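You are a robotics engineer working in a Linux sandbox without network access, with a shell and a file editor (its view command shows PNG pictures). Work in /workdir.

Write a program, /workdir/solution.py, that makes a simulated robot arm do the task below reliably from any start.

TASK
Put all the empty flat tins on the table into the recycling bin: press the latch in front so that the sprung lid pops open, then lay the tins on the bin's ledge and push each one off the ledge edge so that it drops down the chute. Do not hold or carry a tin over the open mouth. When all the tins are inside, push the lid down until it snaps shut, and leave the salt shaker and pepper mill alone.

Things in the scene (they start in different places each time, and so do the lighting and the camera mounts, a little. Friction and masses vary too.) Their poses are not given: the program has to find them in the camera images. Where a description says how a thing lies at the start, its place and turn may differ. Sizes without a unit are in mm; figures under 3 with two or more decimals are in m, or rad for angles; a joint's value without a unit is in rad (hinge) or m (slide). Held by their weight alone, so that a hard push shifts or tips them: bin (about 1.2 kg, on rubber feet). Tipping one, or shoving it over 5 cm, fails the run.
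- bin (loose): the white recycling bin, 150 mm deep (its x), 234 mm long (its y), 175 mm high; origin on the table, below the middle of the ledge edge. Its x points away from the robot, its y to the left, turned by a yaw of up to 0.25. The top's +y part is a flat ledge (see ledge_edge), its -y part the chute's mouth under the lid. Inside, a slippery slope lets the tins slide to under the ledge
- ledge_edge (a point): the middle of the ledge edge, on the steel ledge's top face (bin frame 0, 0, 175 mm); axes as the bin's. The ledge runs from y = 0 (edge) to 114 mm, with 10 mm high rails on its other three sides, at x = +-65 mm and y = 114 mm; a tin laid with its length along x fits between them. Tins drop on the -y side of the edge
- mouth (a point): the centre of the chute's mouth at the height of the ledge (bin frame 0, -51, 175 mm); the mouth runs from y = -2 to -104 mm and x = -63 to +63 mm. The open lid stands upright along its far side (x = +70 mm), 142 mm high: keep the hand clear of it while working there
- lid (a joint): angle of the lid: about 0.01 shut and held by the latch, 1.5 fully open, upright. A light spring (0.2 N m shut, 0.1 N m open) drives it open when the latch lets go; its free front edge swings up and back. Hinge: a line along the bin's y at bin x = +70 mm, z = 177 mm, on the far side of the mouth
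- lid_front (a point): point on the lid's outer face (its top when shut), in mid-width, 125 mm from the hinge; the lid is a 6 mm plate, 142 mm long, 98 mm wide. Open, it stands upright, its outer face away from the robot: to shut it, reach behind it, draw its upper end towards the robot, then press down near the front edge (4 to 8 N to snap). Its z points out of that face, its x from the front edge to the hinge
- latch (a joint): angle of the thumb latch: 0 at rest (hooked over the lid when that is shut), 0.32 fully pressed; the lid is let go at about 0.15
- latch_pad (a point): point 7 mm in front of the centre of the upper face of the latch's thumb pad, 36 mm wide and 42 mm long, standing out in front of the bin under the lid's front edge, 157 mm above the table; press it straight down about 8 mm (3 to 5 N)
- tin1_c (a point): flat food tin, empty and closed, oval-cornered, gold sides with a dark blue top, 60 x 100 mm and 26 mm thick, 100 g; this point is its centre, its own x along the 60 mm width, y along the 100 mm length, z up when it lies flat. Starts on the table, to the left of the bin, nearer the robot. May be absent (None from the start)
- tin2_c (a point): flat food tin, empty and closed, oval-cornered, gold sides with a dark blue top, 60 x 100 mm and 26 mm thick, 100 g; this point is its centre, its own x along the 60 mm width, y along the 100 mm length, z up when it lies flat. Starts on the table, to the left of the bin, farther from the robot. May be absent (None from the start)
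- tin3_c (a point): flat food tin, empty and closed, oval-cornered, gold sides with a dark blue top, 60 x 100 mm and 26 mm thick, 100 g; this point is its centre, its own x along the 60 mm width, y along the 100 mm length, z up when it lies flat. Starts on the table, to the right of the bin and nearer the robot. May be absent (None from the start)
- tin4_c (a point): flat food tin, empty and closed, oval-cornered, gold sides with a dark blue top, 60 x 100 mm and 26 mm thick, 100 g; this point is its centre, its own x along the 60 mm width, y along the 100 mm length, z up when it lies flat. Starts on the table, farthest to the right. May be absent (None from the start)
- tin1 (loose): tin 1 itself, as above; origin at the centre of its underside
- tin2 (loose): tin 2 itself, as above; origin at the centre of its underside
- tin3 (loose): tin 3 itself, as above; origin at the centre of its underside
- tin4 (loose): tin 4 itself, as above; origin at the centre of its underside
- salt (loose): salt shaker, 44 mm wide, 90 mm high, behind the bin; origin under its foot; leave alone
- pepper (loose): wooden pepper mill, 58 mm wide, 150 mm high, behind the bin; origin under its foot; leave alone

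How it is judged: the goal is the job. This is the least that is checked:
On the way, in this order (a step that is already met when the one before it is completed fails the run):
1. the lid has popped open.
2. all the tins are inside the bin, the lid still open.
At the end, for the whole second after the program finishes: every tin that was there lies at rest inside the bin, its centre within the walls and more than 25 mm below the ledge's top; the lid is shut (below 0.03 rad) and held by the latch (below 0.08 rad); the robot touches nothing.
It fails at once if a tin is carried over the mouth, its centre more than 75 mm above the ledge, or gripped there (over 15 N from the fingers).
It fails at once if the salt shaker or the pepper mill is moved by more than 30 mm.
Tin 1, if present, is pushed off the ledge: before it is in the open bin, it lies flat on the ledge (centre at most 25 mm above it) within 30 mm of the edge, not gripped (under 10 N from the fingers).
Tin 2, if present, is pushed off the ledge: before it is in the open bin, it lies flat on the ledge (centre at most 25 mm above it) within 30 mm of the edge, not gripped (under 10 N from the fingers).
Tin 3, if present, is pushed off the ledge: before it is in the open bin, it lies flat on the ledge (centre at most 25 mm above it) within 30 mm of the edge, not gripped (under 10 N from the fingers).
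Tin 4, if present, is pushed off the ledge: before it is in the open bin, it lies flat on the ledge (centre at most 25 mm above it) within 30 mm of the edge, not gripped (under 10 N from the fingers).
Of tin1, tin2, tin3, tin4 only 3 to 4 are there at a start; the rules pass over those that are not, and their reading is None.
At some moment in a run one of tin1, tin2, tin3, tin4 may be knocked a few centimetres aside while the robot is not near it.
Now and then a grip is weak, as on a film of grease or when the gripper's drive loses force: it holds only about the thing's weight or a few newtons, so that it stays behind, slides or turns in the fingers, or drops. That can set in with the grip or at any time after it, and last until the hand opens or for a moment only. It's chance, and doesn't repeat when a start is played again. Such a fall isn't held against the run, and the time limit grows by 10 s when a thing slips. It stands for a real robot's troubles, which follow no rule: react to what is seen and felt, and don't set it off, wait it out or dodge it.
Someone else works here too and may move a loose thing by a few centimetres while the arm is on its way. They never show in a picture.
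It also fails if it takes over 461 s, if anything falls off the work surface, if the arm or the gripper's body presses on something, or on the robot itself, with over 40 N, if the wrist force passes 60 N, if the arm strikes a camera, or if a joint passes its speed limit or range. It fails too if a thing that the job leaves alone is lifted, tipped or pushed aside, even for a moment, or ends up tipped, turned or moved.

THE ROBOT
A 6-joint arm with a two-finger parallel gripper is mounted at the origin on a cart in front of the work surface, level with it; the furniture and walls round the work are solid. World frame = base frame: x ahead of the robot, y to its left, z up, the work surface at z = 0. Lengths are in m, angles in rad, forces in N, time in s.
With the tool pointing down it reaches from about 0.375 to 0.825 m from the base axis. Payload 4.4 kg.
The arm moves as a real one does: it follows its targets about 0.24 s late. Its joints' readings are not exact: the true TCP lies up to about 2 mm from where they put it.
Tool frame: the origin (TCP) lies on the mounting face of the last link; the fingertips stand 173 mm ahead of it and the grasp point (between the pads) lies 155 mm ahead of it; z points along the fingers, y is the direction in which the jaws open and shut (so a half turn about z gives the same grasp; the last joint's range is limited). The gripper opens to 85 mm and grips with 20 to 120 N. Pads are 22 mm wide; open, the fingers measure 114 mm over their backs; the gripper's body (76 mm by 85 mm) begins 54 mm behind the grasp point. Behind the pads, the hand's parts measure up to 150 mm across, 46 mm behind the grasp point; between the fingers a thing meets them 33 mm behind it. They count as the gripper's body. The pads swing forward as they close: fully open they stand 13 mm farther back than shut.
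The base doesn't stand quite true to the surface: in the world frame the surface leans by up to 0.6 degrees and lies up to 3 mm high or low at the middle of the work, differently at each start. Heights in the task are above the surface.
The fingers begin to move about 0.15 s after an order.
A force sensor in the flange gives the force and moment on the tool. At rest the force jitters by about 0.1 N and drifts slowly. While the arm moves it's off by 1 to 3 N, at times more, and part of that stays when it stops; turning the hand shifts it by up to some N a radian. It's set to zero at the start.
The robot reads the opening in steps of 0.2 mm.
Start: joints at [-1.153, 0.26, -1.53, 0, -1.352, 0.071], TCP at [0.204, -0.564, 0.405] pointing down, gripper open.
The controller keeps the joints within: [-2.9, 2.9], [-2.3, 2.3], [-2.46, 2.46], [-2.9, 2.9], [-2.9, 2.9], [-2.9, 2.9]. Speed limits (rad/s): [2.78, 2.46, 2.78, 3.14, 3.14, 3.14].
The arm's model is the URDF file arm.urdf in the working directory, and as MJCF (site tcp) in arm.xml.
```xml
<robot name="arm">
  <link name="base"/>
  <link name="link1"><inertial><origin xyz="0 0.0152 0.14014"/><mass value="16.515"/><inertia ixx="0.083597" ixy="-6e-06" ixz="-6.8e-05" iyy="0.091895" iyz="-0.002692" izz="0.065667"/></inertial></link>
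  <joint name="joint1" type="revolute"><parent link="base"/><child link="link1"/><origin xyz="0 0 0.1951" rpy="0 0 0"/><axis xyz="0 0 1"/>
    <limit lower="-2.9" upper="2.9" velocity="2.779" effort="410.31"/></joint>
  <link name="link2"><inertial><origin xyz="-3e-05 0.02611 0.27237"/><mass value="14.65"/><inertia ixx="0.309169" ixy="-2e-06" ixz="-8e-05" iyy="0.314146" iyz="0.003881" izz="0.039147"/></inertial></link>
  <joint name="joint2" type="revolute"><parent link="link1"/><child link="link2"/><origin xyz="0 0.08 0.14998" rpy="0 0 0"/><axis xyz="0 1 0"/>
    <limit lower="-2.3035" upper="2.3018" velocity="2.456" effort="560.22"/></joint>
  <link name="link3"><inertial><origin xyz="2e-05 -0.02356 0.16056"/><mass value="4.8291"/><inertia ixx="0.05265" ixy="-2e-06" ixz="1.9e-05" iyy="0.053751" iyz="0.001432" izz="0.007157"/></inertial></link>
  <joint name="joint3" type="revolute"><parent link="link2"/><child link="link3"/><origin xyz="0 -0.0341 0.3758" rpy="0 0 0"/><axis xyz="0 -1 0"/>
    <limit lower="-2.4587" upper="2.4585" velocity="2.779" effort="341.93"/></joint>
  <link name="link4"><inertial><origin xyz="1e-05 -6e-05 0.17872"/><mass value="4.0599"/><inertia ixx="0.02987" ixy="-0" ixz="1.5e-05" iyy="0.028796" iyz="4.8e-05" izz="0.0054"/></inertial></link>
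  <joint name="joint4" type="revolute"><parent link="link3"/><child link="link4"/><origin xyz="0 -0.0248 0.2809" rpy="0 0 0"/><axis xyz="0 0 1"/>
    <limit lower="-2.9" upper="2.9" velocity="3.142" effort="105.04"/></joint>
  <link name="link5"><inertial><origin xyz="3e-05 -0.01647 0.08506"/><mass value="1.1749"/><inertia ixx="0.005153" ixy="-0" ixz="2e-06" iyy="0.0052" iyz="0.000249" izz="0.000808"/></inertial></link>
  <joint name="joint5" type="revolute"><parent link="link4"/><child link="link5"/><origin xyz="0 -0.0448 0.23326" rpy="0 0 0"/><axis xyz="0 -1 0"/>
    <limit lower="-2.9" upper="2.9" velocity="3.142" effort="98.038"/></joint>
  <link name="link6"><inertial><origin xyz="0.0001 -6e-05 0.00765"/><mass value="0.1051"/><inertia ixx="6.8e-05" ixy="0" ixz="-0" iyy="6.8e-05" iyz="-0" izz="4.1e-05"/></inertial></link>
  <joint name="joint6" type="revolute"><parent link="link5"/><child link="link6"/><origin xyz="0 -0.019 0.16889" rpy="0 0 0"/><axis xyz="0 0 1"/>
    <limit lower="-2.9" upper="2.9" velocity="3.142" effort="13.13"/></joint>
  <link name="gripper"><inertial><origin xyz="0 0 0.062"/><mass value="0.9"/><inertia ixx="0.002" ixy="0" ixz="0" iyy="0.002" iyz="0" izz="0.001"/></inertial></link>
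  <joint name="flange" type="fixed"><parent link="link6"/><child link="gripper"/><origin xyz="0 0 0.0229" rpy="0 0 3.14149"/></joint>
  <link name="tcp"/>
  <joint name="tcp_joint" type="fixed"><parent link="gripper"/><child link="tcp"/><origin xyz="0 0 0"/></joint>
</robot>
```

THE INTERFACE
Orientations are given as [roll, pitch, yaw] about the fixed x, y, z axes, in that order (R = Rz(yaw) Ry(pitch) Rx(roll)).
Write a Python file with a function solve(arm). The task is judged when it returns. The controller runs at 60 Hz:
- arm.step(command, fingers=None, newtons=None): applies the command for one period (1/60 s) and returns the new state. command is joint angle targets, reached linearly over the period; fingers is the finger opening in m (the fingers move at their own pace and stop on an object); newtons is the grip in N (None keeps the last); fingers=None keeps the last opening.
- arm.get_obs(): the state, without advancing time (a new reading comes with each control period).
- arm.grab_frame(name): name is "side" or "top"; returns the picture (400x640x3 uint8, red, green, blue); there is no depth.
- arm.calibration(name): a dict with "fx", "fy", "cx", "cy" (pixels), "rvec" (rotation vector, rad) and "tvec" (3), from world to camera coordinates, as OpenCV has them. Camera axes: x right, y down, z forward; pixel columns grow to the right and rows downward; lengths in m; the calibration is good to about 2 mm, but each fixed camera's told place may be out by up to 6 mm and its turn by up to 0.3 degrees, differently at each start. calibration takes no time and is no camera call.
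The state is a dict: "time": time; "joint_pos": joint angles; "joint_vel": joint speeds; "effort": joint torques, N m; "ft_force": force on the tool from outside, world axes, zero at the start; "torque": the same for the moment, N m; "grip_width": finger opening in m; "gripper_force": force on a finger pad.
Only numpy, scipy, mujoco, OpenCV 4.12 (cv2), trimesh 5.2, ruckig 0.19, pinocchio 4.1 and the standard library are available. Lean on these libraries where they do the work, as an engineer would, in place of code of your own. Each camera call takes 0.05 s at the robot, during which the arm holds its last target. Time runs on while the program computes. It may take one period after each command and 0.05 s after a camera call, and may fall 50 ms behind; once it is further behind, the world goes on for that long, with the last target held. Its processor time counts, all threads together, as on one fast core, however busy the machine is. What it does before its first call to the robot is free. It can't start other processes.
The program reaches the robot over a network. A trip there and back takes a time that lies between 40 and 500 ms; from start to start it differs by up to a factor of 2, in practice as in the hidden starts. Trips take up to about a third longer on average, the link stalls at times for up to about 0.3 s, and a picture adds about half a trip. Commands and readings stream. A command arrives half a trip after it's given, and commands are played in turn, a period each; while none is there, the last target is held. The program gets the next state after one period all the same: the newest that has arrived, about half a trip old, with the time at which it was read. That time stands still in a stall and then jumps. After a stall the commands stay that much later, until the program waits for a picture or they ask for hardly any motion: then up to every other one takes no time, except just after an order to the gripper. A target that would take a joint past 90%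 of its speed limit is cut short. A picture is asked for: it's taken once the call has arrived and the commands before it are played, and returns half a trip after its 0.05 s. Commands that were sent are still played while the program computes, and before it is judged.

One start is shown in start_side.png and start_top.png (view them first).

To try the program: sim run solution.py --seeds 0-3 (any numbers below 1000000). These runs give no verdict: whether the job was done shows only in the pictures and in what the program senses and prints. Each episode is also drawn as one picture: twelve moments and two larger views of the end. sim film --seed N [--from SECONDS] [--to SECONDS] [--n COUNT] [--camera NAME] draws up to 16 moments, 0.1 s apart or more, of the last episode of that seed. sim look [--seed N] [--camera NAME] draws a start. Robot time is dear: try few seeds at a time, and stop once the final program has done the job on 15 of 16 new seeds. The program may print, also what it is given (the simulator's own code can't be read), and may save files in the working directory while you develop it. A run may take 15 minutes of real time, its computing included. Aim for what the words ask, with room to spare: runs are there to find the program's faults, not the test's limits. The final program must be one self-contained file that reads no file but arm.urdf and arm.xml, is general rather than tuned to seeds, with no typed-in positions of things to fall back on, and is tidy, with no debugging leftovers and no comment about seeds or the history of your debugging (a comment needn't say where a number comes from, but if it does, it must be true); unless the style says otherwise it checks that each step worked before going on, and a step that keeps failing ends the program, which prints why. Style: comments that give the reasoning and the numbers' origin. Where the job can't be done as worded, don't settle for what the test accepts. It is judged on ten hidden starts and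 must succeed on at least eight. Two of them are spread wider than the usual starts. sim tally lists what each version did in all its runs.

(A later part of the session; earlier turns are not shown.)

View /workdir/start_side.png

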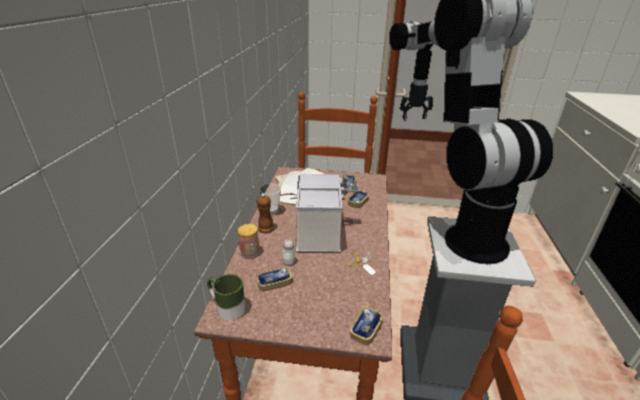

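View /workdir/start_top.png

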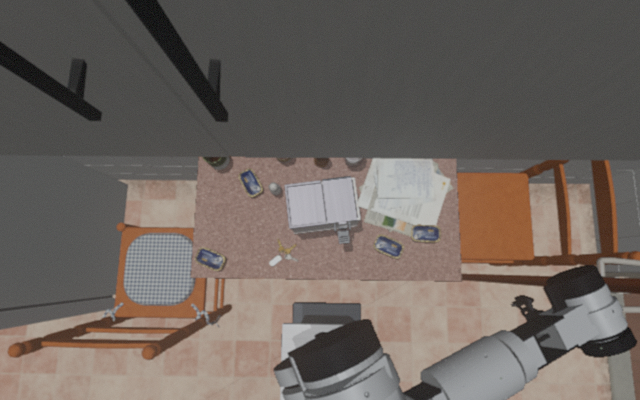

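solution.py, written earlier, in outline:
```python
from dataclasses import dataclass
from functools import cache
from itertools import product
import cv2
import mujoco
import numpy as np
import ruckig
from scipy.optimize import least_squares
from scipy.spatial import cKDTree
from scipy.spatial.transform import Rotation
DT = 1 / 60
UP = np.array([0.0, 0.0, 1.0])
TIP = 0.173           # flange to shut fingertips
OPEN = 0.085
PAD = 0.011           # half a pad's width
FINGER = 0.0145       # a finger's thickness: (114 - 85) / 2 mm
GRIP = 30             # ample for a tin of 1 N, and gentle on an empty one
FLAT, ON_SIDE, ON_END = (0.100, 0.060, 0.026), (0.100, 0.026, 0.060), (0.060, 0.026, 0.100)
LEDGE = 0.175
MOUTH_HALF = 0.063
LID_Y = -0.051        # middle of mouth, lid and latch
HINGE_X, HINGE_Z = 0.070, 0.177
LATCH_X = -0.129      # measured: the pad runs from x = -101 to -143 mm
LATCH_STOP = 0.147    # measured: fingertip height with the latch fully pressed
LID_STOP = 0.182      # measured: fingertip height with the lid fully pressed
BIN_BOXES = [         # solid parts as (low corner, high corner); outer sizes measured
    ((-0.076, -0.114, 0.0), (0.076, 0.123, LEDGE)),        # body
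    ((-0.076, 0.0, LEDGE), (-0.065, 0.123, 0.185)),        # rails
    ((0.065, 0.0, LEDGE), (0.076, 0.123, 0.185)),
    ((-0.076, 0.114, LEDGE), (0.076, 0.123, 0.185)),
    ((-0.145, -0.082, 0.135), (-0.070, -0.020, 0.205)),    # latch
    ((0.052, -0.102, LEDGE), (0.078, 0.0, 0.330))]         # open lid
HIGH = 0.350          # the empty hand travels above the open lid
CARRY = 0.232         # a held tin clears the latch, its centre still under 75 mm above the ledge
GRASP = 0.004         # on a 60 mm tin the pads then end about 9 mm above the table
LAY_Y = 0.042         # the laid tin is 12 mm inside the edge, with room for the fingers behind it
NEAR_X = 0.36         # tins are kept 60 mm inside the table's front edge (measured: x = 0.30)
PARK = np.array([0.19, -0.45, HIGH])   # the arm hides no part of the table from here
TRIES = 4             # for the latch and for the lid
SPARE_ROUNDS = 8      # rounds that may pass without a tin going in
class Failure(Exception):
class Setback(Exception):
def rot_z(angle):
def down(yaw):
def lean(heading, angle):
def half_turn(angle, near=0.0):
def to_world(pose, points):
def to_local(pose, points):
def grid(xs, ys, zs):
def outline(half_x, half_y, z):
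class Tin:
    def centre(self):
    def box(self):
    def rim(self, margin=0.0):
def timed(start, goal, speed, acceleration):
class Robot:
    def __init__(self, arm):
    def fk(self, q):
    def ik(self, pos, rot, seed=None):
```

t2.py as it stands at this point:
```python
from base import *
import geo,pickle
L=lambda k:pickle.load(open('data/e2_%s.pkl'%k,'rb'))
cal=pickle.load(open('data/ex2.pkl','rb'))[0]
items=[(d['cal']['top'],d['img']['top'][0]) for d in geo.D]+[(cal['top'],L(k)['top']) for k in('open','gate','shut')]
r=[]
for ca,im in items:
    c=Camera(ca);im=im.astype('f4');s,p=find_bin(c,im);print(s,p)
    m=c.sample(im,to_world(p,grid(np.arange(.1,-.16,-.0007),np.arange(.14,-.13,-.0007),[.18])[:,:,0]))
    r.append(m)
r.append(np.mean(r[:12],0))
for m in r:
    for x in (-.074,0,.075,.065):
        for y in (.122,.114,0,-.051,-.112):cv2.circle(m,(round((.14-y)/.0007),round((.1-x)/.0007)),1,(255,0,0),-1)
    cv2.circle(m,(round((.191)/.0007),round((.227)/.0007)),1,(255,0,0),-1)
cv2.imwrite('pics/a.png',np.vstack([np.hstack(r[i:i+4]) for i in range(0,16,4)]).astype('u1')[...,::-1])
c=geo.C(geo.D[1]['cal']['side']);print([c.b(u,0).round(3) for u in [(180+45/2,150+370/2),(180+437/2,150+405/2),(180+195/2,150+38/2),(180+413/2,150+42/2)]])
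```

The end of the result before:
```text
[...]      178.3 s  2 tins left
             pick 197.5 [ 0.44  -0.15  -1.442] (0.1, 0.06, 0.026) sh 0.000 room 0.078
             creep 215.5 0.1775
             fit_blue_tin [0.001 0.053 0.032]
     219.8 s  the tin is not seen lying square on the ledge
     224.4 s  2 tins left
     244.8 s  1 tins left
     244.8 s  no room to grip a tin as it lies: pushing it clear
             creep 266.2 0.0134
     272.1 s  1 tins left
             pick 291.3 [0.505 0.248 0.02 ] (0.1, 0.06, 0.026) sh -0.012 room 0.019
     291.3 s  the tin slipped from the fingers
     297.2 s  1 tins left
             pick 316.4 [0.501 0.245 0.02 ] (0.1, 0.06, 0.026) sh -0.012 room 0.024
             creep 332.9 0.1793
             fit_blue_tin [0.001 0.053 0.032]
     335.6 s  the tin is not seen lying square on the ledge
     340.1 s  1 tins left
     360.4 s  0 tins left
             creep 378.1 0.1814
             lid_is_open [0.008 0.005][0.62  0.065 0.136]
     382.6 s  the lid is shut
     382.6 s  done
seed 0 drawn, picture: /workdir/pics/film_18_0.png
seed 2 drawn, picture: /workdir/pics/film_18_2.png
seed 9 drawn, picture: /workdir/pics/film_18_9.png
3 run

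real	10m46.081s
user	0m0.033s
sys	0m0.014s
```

View /workdir/pics/film_18_9.png

```bash
cd /workdir; cat > show.py <<'E'
import sys,glob,pickle,cv2,numpy as np
d,t0,t1=sys.argv[1],float(sys.argv[2]),float(sys.argv[3]);cams=sys.argv[4] if len(sys.argv)>4 else ''
r=[]
for f in sorted(glob.glob('data/%s/*%s.pkl'%(d,cams))):
    n=f.split('/')[-1];t=float(n[:5])
    if t0<=t<=t1:
        im=pickle.load(open(f,'rb'))['im'];m=im[140:300,170:490] if 'top' in n else im[130:290,160:480]
        m=cv2.resize(m,None,fx=2,fy=2,interpolation=2);cv2.putText(m,n,(5,15),0,.5,(255,255,0));r.append(m)
while len(r)%3:r.append(r[-1]*0)
cv2.imwrite('pics/a.png',np.vstack([np.hstack(r[i:i+3]) for i in range(0,len(r),3)])[...,::-1])
E
python show.py r59253 30 400 top
python - <<'E'
import numpy as np
from solution import *
class A:
    def get_obs(s):return dict(joint_pos=np.zeros(6))
r=Robot(A());L=np.load('data/r23848/log.npy');np.set_printoptions(precision=3,suppress=True,linewidth=200)
for l in L[(L[:,0]>36)&(L[:,0]<89)][::30]:print('%.1f'%l[0],r.fk(l[1:7])[0],r.fk(l[7:13])[0],l[13:].round(3))
E
```

View /workdir/pics/a.png

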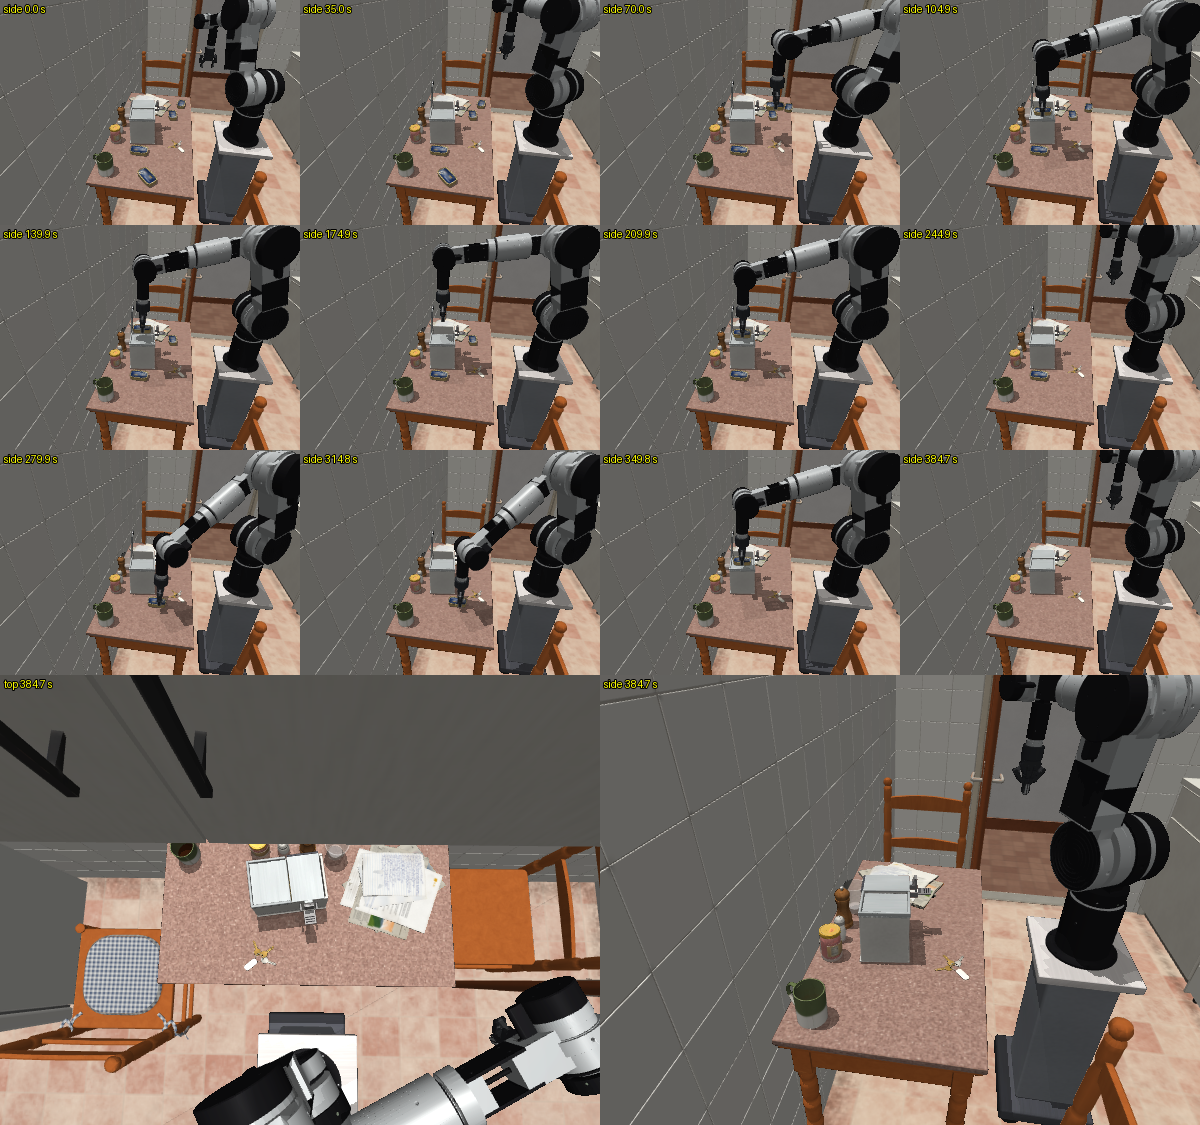

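```text
36.2 [ 0.19 -0.45  0.35] [ 0.19 -0.45  0.35] [ 0.704  0.418 -0.237  0.     0.   ]
37.5 [ 0.229 -0.455  0.352] [ 0.19 -0.45  0.35] [ 0.02   0.202 -0.041  0.013  0.   ]
38.0 [ 0.346 -0.452  0.352] [ 0.235 -0.458  0.354] [-0.764 -1.016  1.657  0.085  0.   ]
38.5 [ 0.391 -0.443  0.35 ] [ 0.346 -0.456  0.351] [-0.988 -0.261 -0.761  0.085  0.   ]
39.0 [ 0.391 -0.443  0.293] [ 0.388 -0.446  0.349] [-1.675 -1.601 -0.285  0.085  0.   ]
39.5 [ 0.391 -0.443  0.149] [ 0.391 -0.444  0.288] [-0.669 -0.817 -0.624  0.085  0.   ]
40.0 [ 0.391 -0.443  0.113] [ 0.39  -0.443  0.154] [-3.163 -1.971  0.26   0.085  0.   ]
40.5 [ 0.391 -0.443  0.113] [ 0.391 -0.444  0.116] [-1.574 -1.069 -0.165  0.085  0.   ]
41.7 [ 0.392 -0.44   0.111] [ 0.391 -0.442  0.113] [-1.088 -1.166 -0.153  0.085  0.   ]
42.2 [ 0.438 -0.361  0.062] [ 0.395 -0.436  0.108] [-1.121 -1.876  0.471  0.085  0.   ]
42.7 [ 0.456 -0.33   0.043] [ 0.44  -0.359  0.063] [-1.421 -3.744 -0.665  0.085  0.   ]
43.2 [ 0.456 -0.33   0.019] [ 0.455 -0.332  0.043] [-1.85  -1.866  1.164  0.085  0.   ]
43.7 [ 0.456 -0.33   0.019] [ 0.454 -0.329  0.019] [-0.985 -1.263  0.016  0.085  0.   ]
44.2 [ 0.456 -0.33   0.019] [ 0.455 -0.33   0.019] [-0.868 -1.307  0.156  0.085  0.   ]
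44.7 [ 0.456 -0.33   0.019] [ 0.455 -0.33   0.019] [-1.1   -1.217 -0.279  0.085  0.   ]
45.2 [ 0.456 -0.33   0.019] [ 0.456 -0.331  0.02 ] [-1.237 -1.074 -0.099  0.085  0.   ]
45.7 [ 0.456 -0.33   0.018] [ 0.456 -0.331  0.02 ] [-1.464 -1.242 -0.055  0.085  0.   ]
46.2 [ 0.456 -0.33   0.017] [ 0.455 -0.33   0.019] [-1.303 -1.083  0.099  0.085  0.   ]
46.7 [ 0.456 -0.33   0.016] [ 0.455 -0.33   0.017] [-1.277 -1.334 -0.423  0.085  0.   ]
47.2 [ 0.456 -0.33   0.015] [ 0.455 -0.33   0.016] [-1.67  -1.46  -0.453  0.085  0.   ]
47.7 [ 0.456 -0.33   0.014] [ 0.455 -0.33   0.015] [-1.136 -1.55  -0.166  0.085  0.   ]
48.2 [ 0.456 -0.33   0.013] [ 0.455 -0.33   0.014] [-0.938 -1.491  0.248  0.085  0.   ]
48.7 [ 0.456 -0.33   0.012] [ 0.456 -0.33   0.013] [-1.171 -1.528  0.284  0.085  0.   ]
49.2 [ 0.456 -0.33   0.011] [ 0.456 -0.33   0.012] [-1.209 -0.832  0.131  0.085  0.   ]
49.7 [ 0.456 -0.33   0.01 ] [ 0.456 -0.33   0.011] [-0.949 -0.723  0.004  0.085  0.   ]
50.2 [ 0.456 -0.33   0.009] [ 0.456 -0.33   0.011] [-0.824 -1.045  0.092  0.085  0.   ]
50.7 [ 0.456 -0.33   0.008] [ 0.456 -0.33   0.009] [-0.891 -0.803  0.526  0.085  0.   ]
51.2 [ 0.456 -0.33   0.007] [ 0.456 -0.33   0.008] [-1.256 -0.71   0.392  0.085  0.   ]
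51.7 [ 0.456 -0.33   0.006] [ 0.456 -0.331  0.008] [-1.334 -1.183  0.82   0.085  0.   ]
52.2 [ 0.456 -0.33   0.005] [ 0.455 -0.33   0.006] [-0.44  -0.954  0.389  0.085  0.   ]
52.7 [ 0.456 -0.33   0.004] [ 0.455 -0.33   0.005] [-0.928 -0.977 -0.063  0.085  0.   ]
53.2 [ 0.456 -0.33   0.003] [ 0.455 -0.33   0.004] [-0.97  -1.29  -0.086  0.085  0.   ]
53.7 [ 0.456 -0.33   0.003] [ 0.455 -0.33   0.003] [-5.689  2.095 26.066  0.059 27.702]
54.2 [ 0.456 -0.33   0.018] [ 0.455 -0.33   0.003] [-5.301  1.928 26.167  0.059 27.583]
54.7 [ 0.456 -0.33   0.149] [ 0.45  -0.327  0.016] [-0.466 -0.21  -2.387  0.059 32.463]
55.2 [ 0.456 -0.33   0.231] [ 0.455 -0.33   0.15 ] [-3.27  -1.819 -1.749  0.059 32.476]
55.7 [ 0.436 -0.3    0.231] [ 0.455 -0.331  0.226] [-0.812 -1.034 -2.236  0.059 32.482]
56.2 [ 0.362 -0.186  0.231] [ 0.433 -0.294  0.232] [ 0.899 -1.5   -0.209  0.059 32.479]
56.7 [ 0.347 -0.163  0.231] [ 0.366 -0.188  0.237] [-1.328 -0.844 -3.42   0.059 32.477]
57.2 [ 0.36  -0.1    0.231] [ 0.348 -0.162  0.231] [-1.718 -2.489 -1.334  0.059 32.477]
57.7 [ 0.381 -0.001  0.231] [ 0.362 -0.096  0.231] [ 0.051 -2.086 -0.491  0.059 32.478]
58.2 [0.401 0.093 0.231] [ 0.375 -0.001  0.228] [-0.06   0.27  -1.884  0.059 32.476]
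58.7 [0.405 0.11  0.231] [0.393 0.087 0.228] [ 0.245  3.675 -1.014  0.059 32.477]
59.2 [0.405 0.11  0.231] [0.403 0.109 0.232] [-0.7    2.588 -1.722  0.059 32.478]
60.1 [0.417 0.108 0.231] [0.404 0.111 0.231] [-0.342  2.088 -0.779  0.059 32.477]
60.6 [0.539 0.082 0.231] [0.425 0.109 0.234] [-0.551  2.01  -1.463  0.059 32.478]
61.1 [0.581 0.073 0.231] [0.54  0.085 0.229] [ 0.69   2.168 -0.094  0.059 32.478]
61.6 [0.581 0.073 0.231] [0.579 0.075 0.231] [-0.684  1.987 -1.619  0.059 32.478]
62.1 [0.581 0.073 0.231] [0.581 0.074 0.233] [-0.891  2.605 -1.369  0.059 32.478]
63.0 [0.579 0.066 0.228] [0.581 0.074 0.231] [ 0.072  2.136 -1.169  0.059 32.479]
63.5 [0.577 0.056 0.223] [0.581 0.064 0.229] [ 1.338  2.072 -0.721  0.059 32.48 ]
64.0 [0.577 0.056 0.223] [0.578 0.056 0.225] [-0.198  2.427 -1.41   0.059 32.477]
64.5 [0.577 0.056 0.221] [0.577 0.055 0.224] [ 0.449  2.395 -0.982  0.059 32.477]
65.0 [0.577 0.056 0.213] [0.578 0.056 0.222] [-0.276  1.997 -1.136  0.059 32.478]
65.5 [0.577 0.056 0.206] [0.577 0.055 0.213] [-0.707  2.157 -0.753  0.059 32.478]
66.0 [0.577 0.056 0.198] [0.577 0.055 0.206] [ 0.514  2.344 -1.001  0.059 32.479]
66.5 [0.577 0.056 0.198] [0.577 0.055 0.199] [-0.024  1.909 -0.842  0.059 32.478]
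67.0 [0.577 0.056 0.198] [0.577 0.056 0.198] [-0.047  2.592 -0.774  0.059 32.478]
67.5 [0.577 0.056 0.196] [0.577 0.056 0.198] [-0.544  2.481 -0.709  0.059 32.478]
68.0 [0.577 0.056 0.195] [0.577 0.056 0.196] [-0.078  2.414 -0.543  0.059 32.478]
68.5 [0.577 0.056 0.193] [0.577 0.056 0.194] [ 0.34   2.12  -0.892  0.059 32.478]
69.0 [0.577 0.056 0.192] [0.577 0.056 0.193] [ 0.106  2.082 -0.825  0.059 32.479]
69.5 [0.577 0.056 0.19 ] [0.577 0.056 0.191] [-0.845  2.424 -0.2    0.059 32.478]
70.0 [0.577 0.056 0.189] [0.577 0.056 0.19 ] [-0.747  2.169 -0.381  0.059 32.478]
70.5 [0.577 0.056 0.187] [0.577 0.056 0.188] [-0.26   2.539 -0.31   0.059 32.478]
71.0 [0.577 0.056 0.186] [0.577 0.055 0.188] [-0.032  2.193 -0.217  0.059 32.478]
71.5 [0.577 0.056 0.184] [0.577 0.055 0.186] [-0.162  2.535 -0.402  0.059 32.478]
72.0 [0.577 0.056 0.183] [0.577 0.055 0.184] [ 0.003  2.668 -0.283  0.059 32.478]
72.5 [0.577 0.056 0.181] [0.577 0.055 0.183] [ 0.122  3.07   0.291  0.059 32.478]
73.0 [0.577 0.056 0.183] [0.577 0.056 0.182] [-4.076  2.115 19.764  0.059 33.927]
73.5 [0.577 0.056 0.184] [0.577 0.056 0.182] [-0.374  2.857  0.9    0.085  0.   ]
74.0 [0.577 0.056 0.231] [0.573 0.055 0.182] [0.586 2.372 0.415 0.085 0.   ]
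74.5 [0.577 0.056 0.253] [0.578 0.056 0.23 ] [-0.534  2.43  -0.21   0.085  0.   ]
75.0 [0.577 0.056 0.269] [0.577 0.056 0.254] [0.307 2.477 0.172 0.017 0.   ]
75.5 [0.577 0.056 0.269] [0.577 0.056 0.269] [-0.491  1.936 -0.45   0.     0.   ]
76.0 [0.577 0.056 0.269] [0.577 0.056 0.27 ] [-0.658  2.017 -0.083  0.     0.   ]
76.5 [0.577 0.056 0.269] [0.577 0.056 0.27 ] [-0.602  1.913 -0.096  0.     0.   ]
77.0 [0.577 0.056 0.269] [0.577 0.056 0.27 ] [-0.371  1.992 -0.168  0.     0.   ]
78.3 [0.582 0.08  0.252] [0.577 0.056 0.269] [-0.215  2.017  0.235  0.     0.   ]
78.8 [0.588 0.109 0.231] [0.582 0.083 0.25 ] [1.349 2.858 0.652 0.    0.   ]
79.3 [0.588 0.109 0.2  ] [0.589 0.108 0.232] [ 0.02   2.409 -0.085  0.     0.   ]
79.8 [0.588 0.109 0.188] [0.588 0.109 0.198] [0.505 2.201 1.142 0.    0.   ]
80.3 [0.588 0.109 0.188] [0.589 0.109 0.189] [-0.446  2.216  0.361  0.     0.   ]
80.8 [0.586 0.1   0.188] [0.588 0.109 0.189] [0.157 2.53  0.128 0.    0.   ]
81.3 [0.584 0.087 0.188] [0.585 0.1   0.186] [-0.599  2.723  0.286  0.     0.   ]
81.8 [0.581 0.075 0.188] [0.584 0.087 0.188] [ 0.501  2.812  0.194 -0.     0.181]
82.3 [0.579 0.063 0.188] [0.581 0.075 0.189] [-0.193  3.553  0.145 -0.     0.112]
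82.8 [0.576 0.051 0.188] [0.579 0.062 0.188] [ 0.103  3.072 -0.14  -0.     0.143]
83.3 [0.573 0.038 0.188] [0.576 0.05  0.188] [-0.613  3.405 -0.542  0.     0.   ]
83.8 [0.571 0.029 0.188] [0.573 0.038 0.188] [-0.567  3.07   0.191  0.     0.   ]
84.3 [0.571 0.029 0.189] [0.572 0.029 0.189] [-0.02   2.784  0.068  0.     0.   ]
84.8 [0.571 0.029 0.263] [0.572 0.029 0.189] [-0.081  2.473 -0.826  0.     0.   ]
85.3 [0.571 0.029 0.349] [0.571 0.029 0.269] [1.789 2.309 0.612 0.    0.   ]
85.8 [ 0.563 -0.037  0.351] [0.572 0.029 0.346] [-0.577  2.713  0.068  0.     0.   ]
86.2 [ 0.425 -0.309  0.352] [ 0.564 -0.052  0.354] [2.404 5.137 1.877 0.    0.   ]
86.8 [ 0.212 -0.443  0.35 ] [ 0.425 -0.314  0.356] [-1.372 -1.288  0.461  0.     0.   ]
87.2 [ 0.19 -0.45  0.35] [ 0.222 -0.442  0.355] [ 0.351  0.746 -1.221  0.     0.   ]
87.8 [ 0.19 -0.45  0.35] [ 0.192 -0.449  0.35 ] [-0.099 -0.131 -0.258  0.     0.   ]
```

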